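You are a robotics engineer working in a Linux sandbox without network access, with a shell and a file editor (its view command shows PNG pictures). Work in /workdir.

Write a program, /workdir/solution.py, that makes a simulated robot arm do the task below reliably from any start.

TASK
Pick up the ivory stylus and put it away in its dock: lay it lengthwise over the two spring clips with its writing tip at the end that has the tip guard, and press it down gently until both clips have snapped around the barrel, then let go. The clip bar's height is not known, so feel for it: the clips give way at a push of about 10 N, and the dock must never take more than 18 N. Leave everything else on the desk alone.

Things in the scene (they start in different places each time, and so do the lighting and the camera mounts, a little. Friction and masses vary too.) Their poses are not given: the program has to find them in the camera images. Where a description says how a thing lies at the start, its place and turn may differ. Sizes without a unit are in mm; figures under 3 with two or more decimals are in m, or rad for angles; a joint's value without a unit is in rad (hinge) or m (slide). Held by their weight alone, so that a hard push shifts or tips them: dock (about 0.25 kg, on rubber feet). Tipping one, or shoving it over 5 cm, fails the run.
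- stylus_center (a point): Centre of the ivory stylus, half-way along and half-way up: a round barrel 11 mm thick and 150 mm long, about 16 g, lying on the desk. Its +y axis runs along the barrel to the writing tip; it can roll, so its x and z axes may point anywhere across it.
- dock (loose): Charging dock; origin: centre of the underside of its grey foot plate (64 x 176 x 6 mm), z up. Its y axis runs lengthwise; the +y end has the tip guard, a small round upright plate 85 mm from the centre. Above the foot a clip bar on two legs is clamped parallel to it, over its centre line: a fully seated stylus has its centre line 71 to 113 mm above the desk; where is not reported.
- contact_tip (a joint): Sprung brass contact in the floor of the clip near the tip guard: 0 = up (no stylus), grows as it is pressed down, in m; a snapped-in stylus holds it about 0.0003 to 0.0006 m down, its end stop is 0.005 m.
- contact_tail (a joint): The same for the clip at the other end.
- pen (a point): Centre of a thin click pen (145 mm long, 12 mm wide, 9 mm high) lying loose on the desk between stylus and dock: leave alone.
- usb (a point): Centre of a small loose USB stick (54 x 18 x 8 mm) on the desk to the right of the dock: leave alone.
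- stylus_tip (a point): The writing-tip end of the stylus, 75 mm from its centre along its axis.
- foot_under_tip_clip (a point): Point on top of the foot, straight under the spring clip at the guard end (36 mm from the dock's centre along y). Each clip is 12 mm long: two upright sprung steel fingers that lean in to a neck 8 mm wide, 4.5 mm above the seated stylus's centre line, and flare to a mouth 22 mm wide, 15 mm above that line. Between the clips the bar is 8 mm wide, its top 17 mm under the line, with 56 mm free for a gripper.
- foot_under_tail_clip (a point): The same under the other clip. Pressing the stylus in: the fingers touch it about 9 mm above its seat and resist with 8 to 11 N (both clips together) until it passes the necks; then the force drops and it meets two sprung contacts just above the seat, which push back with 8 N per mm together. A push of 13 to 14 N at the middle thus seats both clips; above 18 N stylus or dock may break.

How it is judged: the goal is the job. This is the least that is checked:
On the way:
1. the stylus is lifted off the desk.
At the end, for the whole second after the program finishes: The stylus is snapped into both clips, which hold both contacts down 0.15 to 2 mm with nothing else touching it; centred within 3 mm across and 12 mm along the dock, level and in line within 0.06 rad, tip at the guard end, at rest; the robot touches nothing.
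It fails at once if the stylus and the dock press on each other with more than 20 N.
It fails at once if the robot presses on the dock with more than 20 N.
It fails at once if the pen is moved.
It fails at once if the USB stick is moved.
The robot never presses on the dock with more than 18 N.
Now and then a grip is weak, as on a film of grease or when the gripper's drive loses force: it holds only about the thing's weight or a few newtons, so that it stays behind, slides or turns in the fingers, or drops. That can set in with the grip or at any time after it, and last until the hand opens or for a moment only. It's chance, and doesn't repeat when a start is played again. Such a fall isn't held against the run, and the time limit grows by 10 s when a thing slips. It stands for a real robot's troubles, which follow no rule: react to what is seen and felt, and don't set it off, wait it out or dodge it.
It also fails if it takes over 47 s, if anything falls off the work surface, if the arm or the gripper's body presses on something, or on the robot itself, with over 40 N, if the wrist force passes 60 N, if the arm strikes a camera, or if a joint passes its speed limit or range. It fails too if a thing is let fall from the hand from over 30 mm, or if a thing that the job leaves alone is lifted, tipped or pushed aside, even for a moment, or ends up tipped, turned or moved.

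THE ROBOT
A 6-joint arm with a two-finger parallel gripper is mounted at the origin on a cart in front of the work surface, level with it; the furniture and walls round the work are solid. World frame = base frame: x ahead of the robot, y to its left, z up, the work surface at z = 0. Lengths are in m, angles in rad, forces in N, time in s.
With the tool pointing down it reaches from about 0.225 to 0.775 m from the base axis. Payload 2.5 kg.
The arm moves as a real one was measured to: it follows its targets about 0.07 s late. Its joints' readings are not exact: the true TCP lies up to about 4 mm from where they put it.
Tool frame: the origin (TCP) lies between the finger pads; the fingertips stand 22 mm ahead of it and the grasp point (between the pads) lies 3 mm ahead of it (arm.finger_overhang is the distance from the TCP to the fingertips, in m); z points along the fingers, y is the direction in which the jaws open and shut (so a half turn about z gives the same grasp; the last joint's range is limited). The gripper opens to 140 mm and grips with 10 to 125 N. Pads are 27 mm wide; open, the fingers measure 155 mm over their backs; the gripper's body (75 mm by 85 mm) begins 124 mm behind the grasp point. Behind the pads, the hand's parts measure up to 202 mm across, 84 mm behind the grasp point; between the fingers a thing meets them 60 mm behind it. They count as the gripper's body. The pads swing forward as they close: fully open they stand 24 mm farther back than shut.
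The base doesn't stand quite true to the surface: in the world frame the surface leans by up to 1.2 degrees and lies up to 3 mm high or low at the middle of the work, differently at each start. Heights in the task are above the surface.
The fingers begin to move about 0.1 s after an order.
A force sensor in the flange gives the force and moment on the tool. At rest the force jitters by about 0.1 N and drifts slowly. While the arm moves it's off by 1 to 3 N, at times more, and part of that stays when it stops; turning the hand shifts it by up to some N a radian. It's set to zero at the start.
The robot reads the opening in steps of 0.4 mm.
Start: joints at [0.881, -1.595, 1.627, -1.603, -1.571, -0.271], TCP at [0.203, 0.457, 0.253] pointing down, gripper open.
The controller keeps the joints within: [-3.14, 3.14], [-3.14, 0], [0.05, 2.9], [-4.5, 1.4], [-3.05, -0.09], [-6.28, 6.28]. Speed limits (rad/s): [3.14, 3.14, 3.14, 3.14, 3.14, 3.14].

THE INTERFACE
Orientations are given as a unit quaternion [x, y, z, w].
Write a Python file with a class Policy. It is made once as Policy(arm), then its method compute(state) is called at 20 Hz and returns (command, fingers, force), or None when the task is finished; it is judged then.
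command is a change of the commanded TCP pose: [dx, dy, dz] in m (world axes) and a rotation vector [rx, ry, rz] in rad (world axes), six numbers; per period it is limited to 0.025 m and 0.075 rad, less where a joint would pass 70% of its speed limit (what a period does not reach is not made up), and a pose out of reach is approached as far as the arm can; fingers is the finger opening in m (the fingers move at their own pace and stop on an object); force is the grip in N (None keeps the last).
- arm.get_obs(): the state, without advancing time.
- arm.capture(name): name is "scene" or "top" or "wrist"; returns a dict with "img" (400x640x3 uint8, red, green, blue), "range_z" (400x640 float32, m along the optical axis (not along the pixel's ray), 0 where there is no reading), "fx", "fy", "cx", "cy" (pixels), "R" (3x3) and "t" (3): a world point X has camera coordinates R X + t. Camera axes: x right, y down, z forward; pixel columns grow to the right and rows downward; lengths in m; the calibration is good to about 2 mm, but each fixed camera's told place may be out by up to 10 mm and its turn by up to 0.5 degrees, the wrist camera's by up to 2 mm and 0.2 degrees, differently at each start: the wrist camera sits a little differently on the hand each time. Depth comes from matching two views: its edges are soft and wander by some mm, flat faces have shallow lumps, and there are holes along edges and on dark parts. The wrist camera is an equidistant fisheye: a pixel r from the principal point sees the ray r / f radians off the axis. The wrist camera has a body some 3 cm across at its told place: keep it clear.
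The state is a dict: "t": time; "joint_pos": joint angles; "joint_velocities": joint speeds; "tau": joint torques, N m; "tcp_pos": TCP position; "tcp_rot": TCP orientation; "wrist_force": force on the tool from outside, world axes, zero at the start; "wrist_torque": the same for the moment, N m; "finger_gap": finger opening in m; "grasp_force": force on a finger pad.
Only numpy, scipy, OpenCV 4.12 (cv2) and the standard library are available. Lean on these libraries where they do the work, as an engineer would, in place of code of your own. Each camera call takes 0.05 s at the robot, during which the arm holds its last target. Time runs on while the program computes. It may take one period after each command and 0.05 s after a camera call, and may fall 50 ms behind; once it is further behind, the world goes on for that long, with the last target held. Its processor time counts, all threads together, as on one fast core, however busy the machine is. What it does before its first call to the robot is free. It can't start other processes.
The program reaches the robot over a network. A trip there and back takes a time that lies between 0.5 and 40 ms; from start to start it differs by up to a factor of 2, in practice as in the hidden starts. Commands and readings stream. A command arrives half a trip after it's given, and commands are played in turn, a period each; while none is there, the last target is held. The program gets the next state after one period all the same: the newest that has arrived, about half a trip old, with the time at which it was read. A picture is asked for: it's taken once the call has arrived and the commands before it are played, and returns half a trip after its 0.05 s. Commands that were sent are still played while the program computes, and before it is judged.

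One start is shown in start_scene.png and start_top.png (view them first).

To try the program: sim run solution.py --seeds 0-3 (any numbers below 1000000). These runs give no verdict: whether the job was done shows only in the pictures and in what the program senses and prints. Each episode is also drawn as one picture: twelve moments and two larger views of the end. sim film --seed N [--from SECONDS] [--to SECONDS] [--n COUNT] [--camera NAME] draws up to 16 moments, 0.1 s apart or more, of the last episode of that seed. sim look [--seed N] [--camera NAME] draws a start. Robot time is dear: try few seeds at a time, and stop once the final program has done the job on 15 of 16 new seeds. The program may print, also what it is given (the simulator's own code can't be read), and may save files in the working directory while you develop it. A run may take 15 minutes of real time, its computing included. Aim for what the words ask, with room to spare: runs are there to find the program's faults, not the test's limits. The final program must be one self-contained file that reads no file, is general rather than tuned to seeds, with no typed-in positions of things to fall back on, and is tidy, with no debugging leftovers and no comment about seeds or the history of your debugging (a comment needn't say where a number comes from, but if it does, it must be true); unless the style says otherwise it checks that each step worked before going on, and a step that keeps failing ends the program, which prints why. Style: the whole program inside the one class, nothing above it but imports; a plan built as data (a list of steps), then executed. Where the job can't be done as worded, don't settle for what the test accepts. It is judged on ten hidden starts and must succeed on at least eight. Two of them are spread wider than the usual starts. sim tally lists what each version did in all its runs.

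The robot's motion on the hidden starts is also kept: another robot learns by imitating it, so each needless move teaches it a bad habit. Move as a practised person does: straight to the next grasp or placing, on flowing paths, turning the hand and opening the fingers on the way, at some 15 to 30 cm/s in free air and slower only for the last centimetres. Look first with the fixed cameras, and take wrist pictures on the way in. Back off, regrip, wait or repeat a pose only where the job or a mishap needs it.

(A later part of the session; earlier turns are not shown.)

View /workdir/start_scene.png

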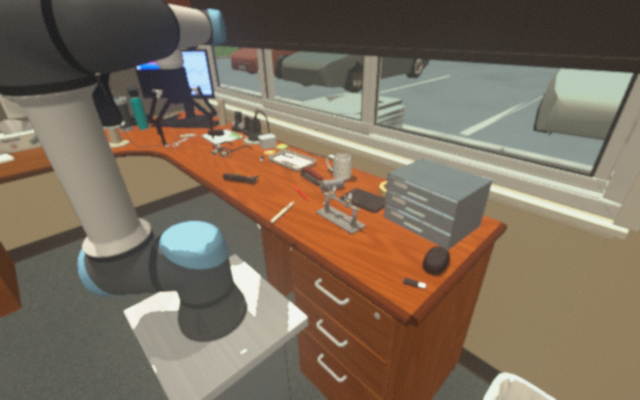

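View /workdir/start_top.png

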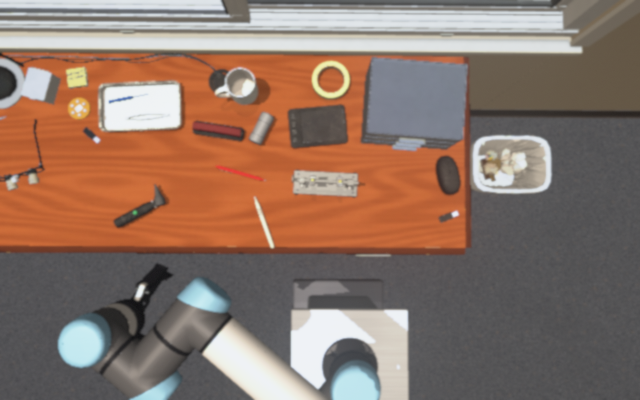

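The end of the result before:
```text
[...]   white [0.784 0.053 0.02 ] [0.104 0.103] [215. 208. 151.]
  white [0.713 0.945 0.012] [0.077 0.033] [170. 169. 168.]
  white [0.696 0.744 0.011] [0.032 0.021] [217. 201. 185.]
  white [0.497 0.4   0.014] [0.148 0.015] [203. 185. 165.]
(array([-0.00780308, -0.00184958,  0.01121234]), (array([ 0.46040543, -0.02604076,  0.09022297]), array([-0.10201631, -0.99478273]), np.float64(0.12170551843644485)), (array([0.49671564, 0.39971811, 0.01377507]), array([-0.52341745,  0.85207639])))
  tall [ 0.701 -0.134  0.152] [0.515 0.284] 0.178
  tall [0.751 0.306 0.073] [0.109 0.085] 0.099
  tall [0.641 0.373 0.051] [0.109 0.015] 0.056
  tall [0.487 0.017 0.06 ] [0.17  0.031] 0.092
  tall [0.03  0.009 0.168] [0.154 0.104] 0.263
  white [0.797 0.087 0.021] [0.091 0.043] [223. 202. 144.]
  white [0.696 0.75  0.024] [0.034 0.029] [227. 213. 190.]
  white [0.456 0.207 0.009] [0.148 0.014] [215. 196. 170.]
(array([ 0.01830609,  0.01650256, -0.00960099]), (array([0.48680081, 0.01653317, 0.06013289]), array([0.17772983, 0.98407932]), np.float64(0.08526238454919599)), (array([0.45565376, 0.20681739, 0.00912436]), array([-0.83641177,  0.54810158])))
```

```bash
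cd /workdir; (cat c0.py | sed '/^if __name__/,$d'; cat <<'E'
import pickle
from scipy.spatial.transform import Rotation as Ro
class Policy:
    def __init__(s,arm):
        s.arm=arm; s.g=s.run(); s.log=[]; s.pics=[]; s.gap=.14; s.force=40
    def compute(s,st):
        s.st=st
        if not s.log: s.p=st['tcp_pos'].copy(); s.R=Ro.from_quat(st['tcp_rot'])
        s.log.append(dict(st,cmd=s.p.copy()))
        try: p,R=next(s.g)
        except StopIteration:
            pickle.dump((s.log,s.pics),open('/workdir/data/p1_%d.pkl'%(abs(s.k[0])*1e5),'wb')); print(int(abs(s.k[0])*1e5)); return None
        c=np.r_[p-s.p,(R*s.R.inv()).as_rotvec()]; s.p=p; s.R=R
        return c,s.gap,s.force
    def ori(s,x):
        z=-s.n; x=np.r_[x[:2],0]; x=x-z*(x@z); x/=np.linalg.norm(x); return Ro.from_matrix(np.c_[x,np.cross(z,x),z])
    def mv(s,p,R,T,pics=()):
        p0,R0=s.p,s.R; rv=(R*R0.inv()).as_rotvec(); n=int(max(T,np.linalg.norm(rv)*1.4)/.05)
        for i in range(1,n+1):
            u=i/n; u=u*u*(3-2*u)
            if i in pics: s.pic('mv')
            yield p0+(p-p0)*u, Ro.from_rotvec(rv*u)*R0
    def hold(s,n):
        for _ in range(n): yield s.p,s.R
    def pic(s,name): 
        c=s.arm.capture('wrist'); s.pics.append((name,c,s.st,s.arm.get_obs()))
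    def run(s):
        k,dock,sty=coarse(s.arm.capture('top')); s.k=k
        s.n=np.r_[-k[:2],1]; s.n/=np.linalg.norm(s.n)
        x=sty[1]*np.sign(sty[1][1]); R=s.ori(x); c=sty[0].copy(); c[2]=k@[c[0],c[1],1]
        s.gap=.035
        yield from s.mv(c+[0,0,.12],R,1.6,(20,26)); yield from s.hold(5); s.pic('hi')
        yield from s.mv(c+[0,0,.06],R,.6,(6,)); yield from s.hold(5); s.pic('lo')
        w=s.pics[-1][1]
        # stylus from wrist
        b=w['img'][...,2]; v,u=np.mgrid[:400,:640]; a=(u-w['cx'])/w['fx']; bb=(v-w['cy'])/w['fy']; r=np.hypot(a,bb); D=np.stack([a*np.sinc(r/np.pi),bb*np.sinc(r/np.pi),np.cos(r)],-1)
        P=(D*(w['range_z']/D[...,2])[...,None]-w['t'])@w['R']
        near=(np.linalg.norm(P[...,:2]-c[:2],axis=-1)<.1)&(w['range_z']>0)&(P[...,2]<.03)
        k2=plane(P[near]); print(k,k2)
        Q=P[near&(b>130)&(abs((P[...,:2]-c[:2])@[x[1],-x[0]])<.025)]; m=Q.mean(0); a=np.linalg.svd(Q[:,:2]-m[:2],full_matrices=False)[2][0]; L=(Q[:,:2]-m[:2])@a
        m[:2]+=a*(L.max()+L.min())/2; print(c,m,np.ptp(L)); m[2]=k2@[m[0],m[1],1]; R=s.ori(a*np.sign(a@x))
        yield from s.mv(m+[0,0,.034],R,.6); yield from s.hold(4)
        f0=s.st['wrist_force'][2]
        s.gap=.016; yield from s.hold(10)
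        while s.st['wrist_force'][2]-f0<4 and s.p[2]>m[2]+.012: yield s.p-[0,0,.0004],s.R
        print('touch',s.st['tcp_pos'][2]-m[2],s.st['finger_gap'])
        yield from s.mv(s.st['tcp_pos']+[0,0,.002],R,.3)
        s.gap=0; yield from s.hold(15); s.pic('grip'); print(s.st['finger_gap'],s.st['grasp_force'])
        yield from s.mv(s.p+[0,0,.17],R,1.); s.pic('lift')
        d=dock[0].copy(); d[2]=dock[2]; R=s.ori(dock[1]*np.sign(dock[1][1]))
        yield from s.mv(d+[0,0,.08],R,2.,(30,)); yield from s.hold(5); s.pic('d1')
        yield from s.mv(d+[0,0,.055],R,.6); yield from s.hold(5); s.pic('d2')
        yield from s.mv(d+[0,0,.038],R,.6); yield from s.hold(5); s.pic('d3')
        yield from s.mv(s.p+R.apply([0,.025,-.01]),R,.6); yield from s.hold(5); s.pic('d4')
E
) > probe1.py; sim run probe1.py --seeds 0-1; ls data pics
```

```text
seed 0: ran (14.57 s, 0.05 s of it while the program computed)
  peaks (forces smoothed over 0.04 s; joint_speed as a share of its limit): {'wrist_N': 13.89, 'joint_speed': 0.22}
  printed:
    [-0.00073519  0.01127833  0.00560743] [-0.0086215   0.01194677  0.00386128]
    [0.53629599 0.28709679 0.00845112] [0.53020692 0.28774297 0.01269865] 0.14860053204233983
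    touch 0.021624097850551388 0.015949
    0.0077800000000000005 41.37945597991347
    73
seed 1: ran (15.62 s, 0.06 s of it while the program computed)
  peaks (forces smoothed over 0.04 s; joint_speed as a share of its limit): {'wrist_N': 15.63, 'joint_speed': 0.42}
  printed:
    [-0.01507451  0.00452412 -0.00063259] [-0.01568754 -0.00324649  0.0066646 ]
    [ 0.37871556  0.34674055 -0.00477284] [0.39285384 0.3308696  0.00919301] 0.15199759333617477
    touch 0.02114783630319874 0.015949
    0.0077800000000000005 41.33248709142208
    1507
seed 0 drawn, picture: /workdir/pics/film_10_0.png
seed 1 drawn, picture: /workdir/pics/film_10_1.png
2 run
data:
p1_1507.pkl
p1_73.pkl
s0.pkl
s1.pkl
s2.pkl
s3.pkl
s4.pkl
s5.pkl
s6.pkl
s7.pkl

pics:
a.png
b.png
c.png
film_10_0.png
film_10_1.png
```

```bash
cd /workdir; cat > v2.py <<'E'
import pickle,numpy as np,cv2,sys
from scipy.spatial.transform import Rotation as Ro
np.set_printoptions(precision=4,suppress=True,linewidth=200)
for f in ('73','1507'):
  log,pics=pickle.load(open(f'data/p1_{f}.pkl','rb'))
  for n,c,s0,s1 in pics:
    R=Ro.from_quat(s1['tcp_rot']); cam=-c['R'].T@c['t']
    print(n,round(s0['t'],3),round(s1['t'],3),R.inv().apply(cam-s1['tcp_pos']),Ro.from_quat(s0['tcp_rot']).inv().apply(cam-s0['tcp_pos']),s1['tcp_pos'])
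  ims=[cv2.putText(c['img'][...,::-1].copy(),n,(5,20),0,.7,(0,255,0),2) for n,c,_,_ in pics]
  cv2.imwrite(f'pics/w{f}.png',np.vstack([np.hstack(ims[i:i+3]) for i in range(0,12,3)]))
for s in log[::2]: print(round(s['t'],3),s['tcp_pos'],(s['cmd']-s['tcp_pos'])*1e3,s['wrist_force'].round(2),round(s['finger_gap'],4),round(s['grasp_force'],1))
E
python3 v2.py
```

View /workdir/pics/w73.png

View /workdir/pics/film_10_0.png

```text
mv 1.017 1.1 [ 0.0756 -0.0167 -0.208 ] [ 0.0754  0.009  -0.1994] [0.4127 0.3498 0.1745]
mv 1.4 1.483 [ 0.0754 -0.0126 -0.2066] [ 0.0756  0.0071 -0.2   ] [0.493  0.3089 0.1444]
hi 2.083 2.167 [ 0.0755  0.0002 -0.2022] [ 0.0755  0.0001 -0.2022] [0.5363 0.2871 0.1284]
mv 2.417 2.492 [ 0.0757  0.0002 -0.209 ] [ 0.0755  0.0002 -0.1986] [0.5362 0.2871 0.105 ]
lo 3.042 3.117 [ 0.0755  0.0002 -0.2022] [ 0.0755  0.0001 -0.2022] [0.5363 0.2871 0.0684]
grip 7.067 7.142 [ 0.0755  0.0001 -0.2022] [ 0.0755  0.0002 -0.2022] [0.5304 0.2878 0.0266]
lift 8.142 8.217 [ 0.0755  0.0002 -0.2004] [ 0.0755  0.0001 -0.2039] [0.5305 0.2879 0.1963]
mv 9.667 9.742 [ 0.0848 -0.0006 -0.2023] [ 0.0699  0.0006 -0.2022] [0.4578 0.0148 0.1924]
d1 10.542 10.617 [ 0.0755  0.0002 -0.2022] [ 0.0755  0.0002 -0.2022] [ 0.4402 -0.0512  0.1915]
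d2 11.417 11.5 [ 0.0755  0.0002 -0.2022] [ 0.0755  0.0002 -0.2022] [ 0.4402 -0.0512  0.1665]
d3 12.3 12.383 [ 0.0755  0.0002 -0.2022] [ 0.0755  0.0002 -0.2022] [ 0.4402 -0.0512  0.1495]
d4 13.183 13.267 [ 0.0755  0.0002 -0.2022] [ 0.0755  0.0002 -0.2022] [ 0.4638 -0.0596  0.1594]
mv 1.017 1.1 [ 0.0786 -0.0005 -0.2055] [ 0.0733  0.0008 -0.1998] [0.2567 0.4232 0.2111]
mv 1.4 1.475 [ 0.0794  0.0006 -0.2053] [ 0.0721 -0.     -0.1996] [0.2863 0.4047 0.1879]
hi 3.025 3.108 [ 0.0755  0.0002 -0.2022] [ 0.0755  0.0002 -0.2022] [0.3787 0.3467 0.1152]
mv 3.358 3.442 [ 0.0755  0.0003 -0.2089] [ 0.0754  0.0001 -0.1976] [0.3786 0.3467 0.0917]
lo 3.992 4.075 [ 0.0755  0.0002 -0.2022] [ 0.0755  0.0002 -0.2022] [0.3787 0.3467 0.0552]
grip 8.083 8.167 [ 0.0755  0.0002 -0.2022] [ 0.0755  0.0002 -0.2022] [0.393  0.331  0.0228]
lift 9.167 9.242 [ 0.0755  0.0002 -0.2006] [ 0.0755  0.0002 -0.2045] [0.3931 0.331  0.1923]
mv 10.692 10.775 [ 0.0836  0.     -0.2032] [ 0.0691 -0.     -0.2015] [0.4555 0.0894 0.1639]
d1 11.575 11.658 [ 0.0755  0.0002 -0.2022] [ 0.0755  0.0002 -0.2022] [0.4707 0.0311 0.157 ]
d2 12.458 12.542 [ 0.0755  0.0002 -0.2022] [ 0.0755  0.0002 -0.2022] [0.4707 0.0311 0.132 ]
d3 13.342 13.425 [ 0.0755  0.0002 -0.2022] [ 0.0755  0.0002 -0.2022] [0.4714 0.031  0.116 ]
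d4 14.225 14.308 [ 0.0755  0.0002 -0.2022] [ 0.0755  0.0002 -0.2022] [0.4947 0.0382 0.1247]
0.0 [0.2033 0.4568 0.2532] [0. 0. 0.] [0. 0. 0.] 0.14 0.0
0.167 [0.2034 0.4568 0.2532] [ 0.6963 -0.4482 -0.5819] [-0.18  0.58  0.28] 0.14 0.0
0.267 [0.2043 0.4562 0.2525] [ 2.0654 -1.3319 -1.6742] [-0.02  1.03 -0.38] 0.126 0.0
0.367 [0.2067 0.4547 0.2506] [ 3.3309 -2.1173 -2.6385] [-0.08  0.32 -0.3 ] 0.1011 0.0
0.467 [0.2105 0.4524 0.2476] [ 4.4658 -2.8282 -3.5337] [0.21 1.04 0.64] 0.0759 0.0
0.567 [0.2154 0.4492 0.2437] [ 5.489 -3.473 -4.33 ] [0.98 1.43 1.16] 0.051 0.0
0.667 [0.2215 0.4454 0.2389] [ 6.3855 -4.0375 -5.055 ] [-0.03  1.25 -0.49] 0.035 0.0
0.767 [0.2286 0.441  0.2334] [ 7.1651 -4.5332 -5.6659] [1.05 1.89 0.08] 0.035 0.0
0.867 [0.2365 0.4361 0.2272] [ 7.8293 -4.9552 -6.2006] [ 0.55  1.69 -0.32] 0.035 0.0
0.967 [0.2451 0.4307 0.2204] [ 8.3879 -5.3082 -6.6364] [1.37 1.97 0.24] 0.035 0.0
1.15 [0.2581 0.4222 0.2099] [ 5.039  -2.9444 -3.712 ] [ 1.51  1.83 -0.79] 0.035 0.0
1.25 [0.2641 0.4189 0.2057] [ 9.021  -5.8637 -7.3501] [1.05 2.41 1.03] 0.035 0.0
1.35 [0.2739 0.4126 0.1977] [ 9.3845 -5.9515 -7.4302] [1.18 2.59 0.4 ] 0.035 0.0
1.525 [0.2881 0.4033 0.1862] [ 5.4565 -3.1622 -3.9872] [ 2.48  2.73 -0.57] 0.035 0.0
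1.625 [0.2946 0.3997 0.1816] [ 9.2766 -6.0235 -7.5443] [0.59 4.29 0.22] 0.035 0.0
1.725 [0.3047 0.3932 0.1735] [ 9.3108 -5.8888 -7.3197] [0.77 3.85 0.07] 0.035 0.0
1.825 [0.3148 0.3869 0.1655] [ 9.0259 -5.6884 -7.1087] [1.53 5.02 1.12] 0.035 0.0
1.925 [0.3246 0.3807 0.1578] [ 8.6381 -5.4293 -6.7866] [2.07 4.9  0.59] 0.035 0.0
2.025 [0.334  0.3748 0.1504] [ 8.1345 -5.1198 -6.4105] [ 1.25  5.03 -0.16] 0.035 0.0
2.125 [0.3428 0.3693 0.1435] [ 7.5327 -4.7299 -5.9279] [0.54 6.13 0.25] 0.035 0.0
2.225 [0.351  0.3642 0.1371] [ 6.7963 -4.2715 -5.3612] [2.45 6.73 0.17] 0.035 0.0
2.325 [0.3583 0.3595 0.1313] [ 5.9665 -3.7161 -4.6701] [0.87 5.84 0.28] 0.035 0.0
2.425 [0.3647 0.3555 0.1262] [ 5.0149 -3.1139 -3.9082] [0.51 5.61 0.09] 0.035 0.0
2.525 [0.37   0.3521 0.122 ] [ 3.949  -2.4414 -3.0872] [0.21 6.7  0.6 ] 0.035 0.0
2.625 [0.3742 0.3495 0.1187] [ 2.7516 -1.6875 -2.1319] [0.18 6.87 0.46] 0.035 0.0
2.725 [0.3771 0.3477 0.1165] [ 1.4533 -0.8505 -1.0799] [ 0.    5.83 -0.3 ] 0.035 0.0
2.825 [0.3785 0.3468 0.1153] [ 0.2413 -0.0849 -0.1112] [0.3  6.58 0.04] 0.035 0.0
2.925 [0.3787 0.3467 0.1152] [-0.0034  0.046   0.0603] [-0.4   6.63  0.28] 0.035 0.0
3.025 [0.3787 0.3467 0.1152] [-0.0061  0.02    0.0115] [-0.1   6.25  0.44] 0.035 0.0
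3.208 [0.3788 0.3468 0.1148] [-0.0794 -0.0502 -4.8365] [0.41 6.36 0.18] 0.035 0.0
3.308 [0.379  0.3469 0.1089] [ -0.2724  -0.1507 -11.7532] [-0.19  7.05  0.8 ] 0.035 0.0
3.492 [0.3783 0.3465 0.0892] [ 0.4143  0.236  -8.0639] [ 0.43  6.12 -1.38] 0.035 0.0
3.592 [0.3791 0.347  0.0801] [ -0.4023  -0.2167 -13.9299] [ 0.45  6.46 -0.27] 0.035 0.0
3.692 [0.3787 0.3467 0.0655] [ 0.049   0.0327 -8.8348] [-0.22  5.83 -1.14] 0.035 0.0
3.792 [0.3784 0.3466 0.0566] [ 0.2742  0.1648 -1.3623] [ 0.36  6.69 -0.79] 0.035 0.0
3.892 [0.3786 0.3466 0.055 ] [0.1509 0.1021 0.2138] [0.19 6.32 0.33] 0.035 0.0
3.992 [0.3787 0.3467 0.0552] [0.027  0.0105 0.053 ] [-0.03  6.45  0.44] 0.035 0.0
4.233 [0.3788 0.3466 0.0551] [ 1.0991 -1.2852 -1.7648] [-0.    6.18  0.49] 0.035 0.0
4.333 [0.3803 0.3451 0.053 ] [ 2.6439 -3.1473 -4.299 ] [-0.47  6.64  0.78] 0.035 0.0
4.433 [0.3833 0.3417 0.0482] [ 3.4378 -3.928  -5.3619] [0.1  6.27 0.46] 0.035 0.0
4.533 [0.387  0.3374 0.0424] [ 3.2227 -3.661  -5.0223] [0.27 6.72 0.17] 0.035 0.0
4.633 [0.3904 0.3336 0.0371] [ 2.0834 -2.3131 -3.2027] [1.12 6.46 0.06] 0.035 0.0
4.733 [0.3924 0.3312 0.0339] [ 0.4379 -0.3108 -0.4563] [ 0.53  6.29 -0.14] 0.035 0.0
4.833 [0.3928 0.3308 0.0333] [0.0317 0.0866 0.0927] [0.31 6.68 0.64] 0.035 0.0
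4.933 [0.3929 0.3308 0.0334] [0.0037 0.0219 0.0375] [0.17 6.63 0.65] 0.035 0.0
5.033 [0.3928 0.3309 0.0334] [0.0054 0.0138 0.0117] [0.32 6.52 0.5 ] 0.0327 0.0
5.133 [0.3929 0.3309 0.0334] [-0.0086  0.0009 -0.0033] [0.58 6.64 0.58] 0.0163 0.0
5.233 [0.3928 0.3309 0.0334] [ 0.0053 -0.0058  0.0017] [0.2  6.67 0.79] 0.0159 0.0
5.333 [0.3928 0.3309 0.0334] [ 0.0052 -0.0013  0.0007] [0.14 6.81 0.39] 0.0159 0.0
5.433 [0.3929 0.3309 0.0334] [-0.002   0.0105 -0.3992] [0.51 6.4  0.7 ] 0.0159 0.0
5.533 [0.3929 0.3309 0.033 ] [-0.03   -0.0131 -0.7626] [0.64 6.6  0.92] 0.0159 0.0
5.633 [0.3928 0.3309 0.0322] [ 0.0067  0.0079 -0.7269] [0.27 6.65 0.5 ] 0.0159 0.0
5.733 [0.3929 0.3309 0.0314] [-0.0053  0.0047 -0.7365] [-0.04  6.6   0.67] 0.0159 0.0
5.833 [0.3929 0.3309 0.0306] [-0.0019 -0.0003 -0.7356] [0.14 6.13 0.5 ] 0.0159 0.0
5.933 [0.3928 0.3309 0.0298] [ 0.0124 -0.0002 -0.7291] [0.02 6.41 0.24] 0.0159 0.0
6.033 [0.3929 0.3309 0.029 ] [-0.0019  0.0148 -0.7261] [-0.23  5.94  0.71] 0.0159 0.0
6.133 [0.3929 0.3309 0.0282] [-0.0009 -0.0021 -0.7448] [0.31 6.65 0.19] 0.0159 0.0
6.233 [0.3929 0.3309 0.0274] [-0.007   0.004  -0.7343] [-0.05  6.73  0.06] 0.0159 0.0
6.333 [0.3928 0.3309 0.0266] [ 0.0103  0.003  -0.7267] [-0.56  6.98  0.03] 0.0159 0.0
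6.433 [0.3929 0.3309 0.0258] [ 0.0007  0.0117 -0.7243] [0.22 7.08 0.48] 0.0159 0.0
6.533 [0.3929 0.3309 0.025 ] [-0.007   0.0016 -0.743 ] [0.31 6.48 0.06] 0.0159 0.0
6.633 [0.3929 0.3309 0.0242] [-0.0022  0.0081 -0.735 ] [0.76 6.57 0.29] 0.0159 0.0
6.733 [0.3929 0.3309 0.0234] [-0.0166  0.0058 -0.7451] [0.07 6.17 0.57] 0.0159 0.0
6.833 [0.3929 0.3309 0.0226] [ 0.0037  0.0066 -0.7272] [0.32 6.6  0.07] 0.0159 0.0
6.933 [0.3929 0.3309 0.0218] [-0.0014  0.0107 -0.7301] [0.37 6.75 0.13] 0.0159 0.0
7.033 [0.3929 0.3309 0.021 ] [ 0.0019  0.0057 -0.7314] [1.01 6.33 0.21] 0.0159 0.0
7.133 [0.3929 0.3309 0.0205] [-0.0711 -0.0369 -0.337 ] [-5.43  3.4  17.07] 0.0159 8.2
7.233 [0.3929 0.3309 0.0207] [ 0.004  -0.0182  0.9513] [-0.76  5.21  2.07] 0.0159 0.9
7.333 [0.3928 0.3309 0.0217] [ 0.0071 -0.0055  0.8415] [-0.01  6.22  0.29] 0.0159 0.0
7.433 [0.3929 0.3309 0.0226] [-0.0443 -0.0183  0.0119] [0.35 6.23 0.59] 0.0159 0.0
7.533 [0.393  0.331  0.0228] [-0.1728 -0.1026 -0.22  ] [-0.69  6.08  3.05] 0.0078 41.4
7.633 [0.393  0.331  0.0228] [-0.1554 -0.0927 -0.2115] [-0.43  6.45  3.39] 0.0078 41.3
7.733 [0.393  0.331  0.0228] [-0.1506 -0.1032 -0.2116] [-0.48  6.36  3.48] 0.0078 41.3
7.833 [0.393  0.331  0.0228] [-0.1553 -0.0969 -0.2175] [-0.5   6.02  3.32] 0.0078 41.3
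7.933 [0.393  0.331  0.0228] [-0.1522 -0.0997 -0.2116] [-0.32  6.33  3.57] 0.0078 41.3
8.033 [0.393  0.331  0.0228] [-0.1599 -0.099  -0.2165] [-0.38  5.89  3.45] 0.0078 41.3
8.217 [0.393  0.331  0.0228] [-0.152  -0.0973  1.0246] [-0.44  6.33  3.18] 0.0078 41.3
8.317 [0.3926 0.3308 0.0246] [0.2205 0.114  8.2841] [-0.16  5.81 -1.42] 0.0078 41.0
8.417 [0.3925 0.3307 0.0341] [ 0.308   0.1733 15.0733] [ 0.41  6.35 -0.79] 0.0078 41.0
8.517 [0.3927 0.3308 0.0507] [ 0.1956  0.1176 19.7623] [-0.51  6.59 -1.06] 0.0078 41.0
8.617 [0.3928 0.3308 0.0723] [ 0.0859  0.0501 22.5285] [ 0.36  6.98 -1.88] 0.0078 41.0
8.717 [0.3929 0.3309 0.0969] [ 0.0005 -0.0129 23.4093] [-0.08  6.42 -1.43] 0.0078 41.0
8.817 [0.3929 0.3309 0.1223] [-0.0861 -0.0482 22.3978] [ 0.36  5.31 -0.4 ] 0.0078 41.0
8.917 [0.393  0.3309 0.1465] [-0.143  -0.07   19.5418] [-1.1   6.93 -0.79] 0.0078 41.0
9.017 [0.393  0.331  0.1674] [-0.1759 -0.0851 14.8142] [-0.07  5.27 -0.7 ] 0.0078 41.0
9.117 [0.3931 0.331  0.1831] [-0.2192 -0.1069  8.2134] [-0.04  5.98  0.73] 0.0078 41.0
9.292 [0.393  0.331  0.1928] [-0.0194 -0.636  -0.2758] [-0.14  7.37 -0.45] 0.0078 41.0
9.392 [0.3931 0.3299 0.1925] [ 0.9782 -3.8294 -0.5039] [-0.23  6.91 -0.86] 0.0078 41.0
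9.492 [0.3942 0.3253 0.1918] [ 1.9652 -7.3394 -0.785 ] [ 0.06  7.37 -0.8 ] 0.0078 41.0
9.592 [0.3964 0.317  0.1909] [  2.7326 -10.4774  -1.2079] [0.22 7.26 0.39] 0.0078 41.0
9.692 [0.3995 0.3054 0.1895] [  3.4235 -13.1831  -1.537 ] [1.29 7.13 0.38] 0.0078 41.0
9.792 [0.4033 0.2908 0.1878] [  3.9978 -15.4413  -1.8134] [0.61 5.58 0.78] 0.0078 41.0
9.892 [0.4077 0.2738 0.1858] [  4.4644 -17.303   -2.036 ] [ 1.01  5.93 -0.12] 0.0109 2.4
9.992 [0.4127 0.2548 0.1836] [  4.8243 -18.7436  -2.2193] [ 0.79  6.2  -0.98] 0.0074 44.4
10.092 [0.418  0.2343 0.1811] [  5.084  -19.7834  -2.3509] [ 1.9   5.89 -0.43] 0.0074 44.3
10.192 [0.4236 0.2126 0.1786] [  5.239  -20.3991  -2.4295] [1.43 6.45 1.01] 0.0074 44.3
10.292 [0.4294 0.1904 0.1759] [  5.2821 -20.6167  -2.4527] [3.18 4.2  0.04] 0.0074 44.3
10.392 [0.4352 0.168  0.1733] [  5.237  -20.4205  -2.4248] [ 1.89  4.35 -0.38] 0.0074 44.3
10.492 [0.441  0.1458 0.1707] [  5.0703 -19.783   -2.3537] [ 2.35  3.84 -0.67] 0.0074 44.3
10.592 [0.4466 0.1243 0.1681] [  4.7721 -18.7645  -2.2669] [ 2.58  3.66 -0.49] 0.0074 44.3
10.692 [0.4518 0.104  0.1657] [  4.4579 -17.3215  -2.0366] [ 1.48  2.88 -0.45] 0.0074 44.3
10.875 [0.457  0.0837 0.1633] [  3.5799 -13.8216  -1.6342] [0.82 6.18 0.19] 0.0074 44.3
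10.975 [0.4609 0.0688 0.1616] [  3.4178 -13.3531  -1.6053] [2.28 3.07 0.91] 0.0074 44.3
11.075 [0.4646 0.0546 0.1598] [  2.7343 -10.5569  -1.2312] [0.78 2.96 0.89] 0.0074 44.3
11.175 [0.4675 0.0434 0.1585] [ 1.9414 -7.4197 -0.8446] [1.34 2.62 0.25] 0.0074 44.3
11.275 [0.4695 0.0356 0.1575] [ 1.0538 -3.9037 -0.4099] [ 1.56  2.81 -0.22] 0.0074 44.3
11.375 [0.4705 0.0317 0.1571] [ 0.1794 -0.5538 -0.0085] [ 2.52  2.75 -0.04] 0.0074 44.3
11.475 [0.4707 0.0311 0.157 ] [0.0028 0.0789 0.0527] [ 1.62  2.42 -0.08] 0.0074 44.3
11.575 [0.4706 0.0311 0.157 ] [0.0222 0.026  0.0337] [ 1.95  2.54 -0.15] 0.0074 44.3
11.758 [0.4707 0.0311 0.1569] [-0.0244  0.0048 -2.0055] [1.97 2.83 0.07] 0.0074 44.3
11.858 [0.4707 0.0311 0.1544] [-0.0517  0.0094 -4.831 ] [1.39 2.39 0.6 ] 0.0074 44.3
11.958 [0.4707 0.0311 0.149 ] [-0.068   0.0242 -6.1554] [2.1  2.42 0.88] 0.0074 44.3
12.058 [0.4707 0.0311 0.1423] [-0.0078  0.0066 -5.7156] [1.76 2.7  0.53] 0.0074 44.3
12.158 [0.4706 0.0311 0.1363] [ 0.0678 -0.0121 -3.621 ] [ 2.15  2.7  -0.48] 0.0074 44.3
12.258 [0.4706 0.0312 0.1326] [ 0.0956 -0.0208 -0.5648] [ 1.42  2.96 -0.06] 0.0074 44.3
12.358 [0.4706 0.0312 0.132 ] [ 0.0802 -0.0149  0.0974] [1.65 2.69 0.44] 0.0074 44.3
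12.458 [0.4706 0.0311 0.132 ] [ 0.015  -0.0001  0.03  ] [1.23 2.23 0.6 ] 0.0074 44.3
12.642 [0.4707 0.0311 0.1319] [-0.0113  0.013  -1.3465] [1.19 2.51 0.89] 0.0074 44.3
12.742 [0.4707 0.0311 0.1303] [-0.0763  0.015  -3.3339] [1.14 2.13 1.18] 0.0074 44.3
12.842 [0.4707 0.0311 0.1266] [-0.0075  0.001  -4.1511] [2.25 2.75 0.24] 0.0074 44.3
12.942 [0.4707 0.0311 0.122 ] [ 0.0119 -0.0034 -3.8692] [2.   2.85 0.39] 0.0074 44.3
13.042 [0.4709 0.031  0.1182] [-0.2352  0.0883 -2.7852] [1.23 1.29 8.15] 0.0074 45.9
13.142 [0.4712 0.0309 0.1161] [-0.4897  0.2111 -1.049 ] [ 1.34  1.18 14.12] 0.0074 46.2
13.242 [0.4714 0.0309 0.116 ] [-0.7021  0.1871 -0.8893] [ 0.66  0.83 13.95] 0.0074 46.1
13.342 [0.4714 0.031  0.116 ] [-0.6979  0.1678 -0.9088] [ 0.77  1.5  13.59] 0.0074 46.1
13.525 [0.4715 0.0311 0.116 ] [ 1.2941  0.6904 -0.1009] [-0.08  0.87 12.06] 0.0074 45.9
13.625 [0.4733 0.0317 0.1165] [4.6033 1.5675 1.4651] [-1.43  0.21  7.35] 0.0074 45.6
13.725 [0.4786 0.0334 0.1185] [5.7446 1.7914 2.0781] [-0.83  1.74  0.47] 0.0074 44.8
13.825 [0.4847 0.0353 0.1207] [5.6618 1.7008 2.2218] [ 0.55  2.31 -0.91] 0.0074 44.5
13.925 [0.4905 0.037  0.123 ] [3.6709 1.1058 1.4707] [ 0.31  2.39 -0.25] 0.0074 44.5
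14.025 [0.4941 0.038  0.1245] [0.6681 0.2499 0.2251] [0.93 1.81 0.3 ] 0.0074 44.5
14.125 [0.4947 0.0382 0.1247] [0.0464 0.0433 0.0235] [0.5  2.31 0.83] 0.0074 44.5
14.225 [0.4947 0.0382 0.1247] [0.091  0.0423 0.0347] [0.34 2.2  0.6 ] 0.0074 44.5
```

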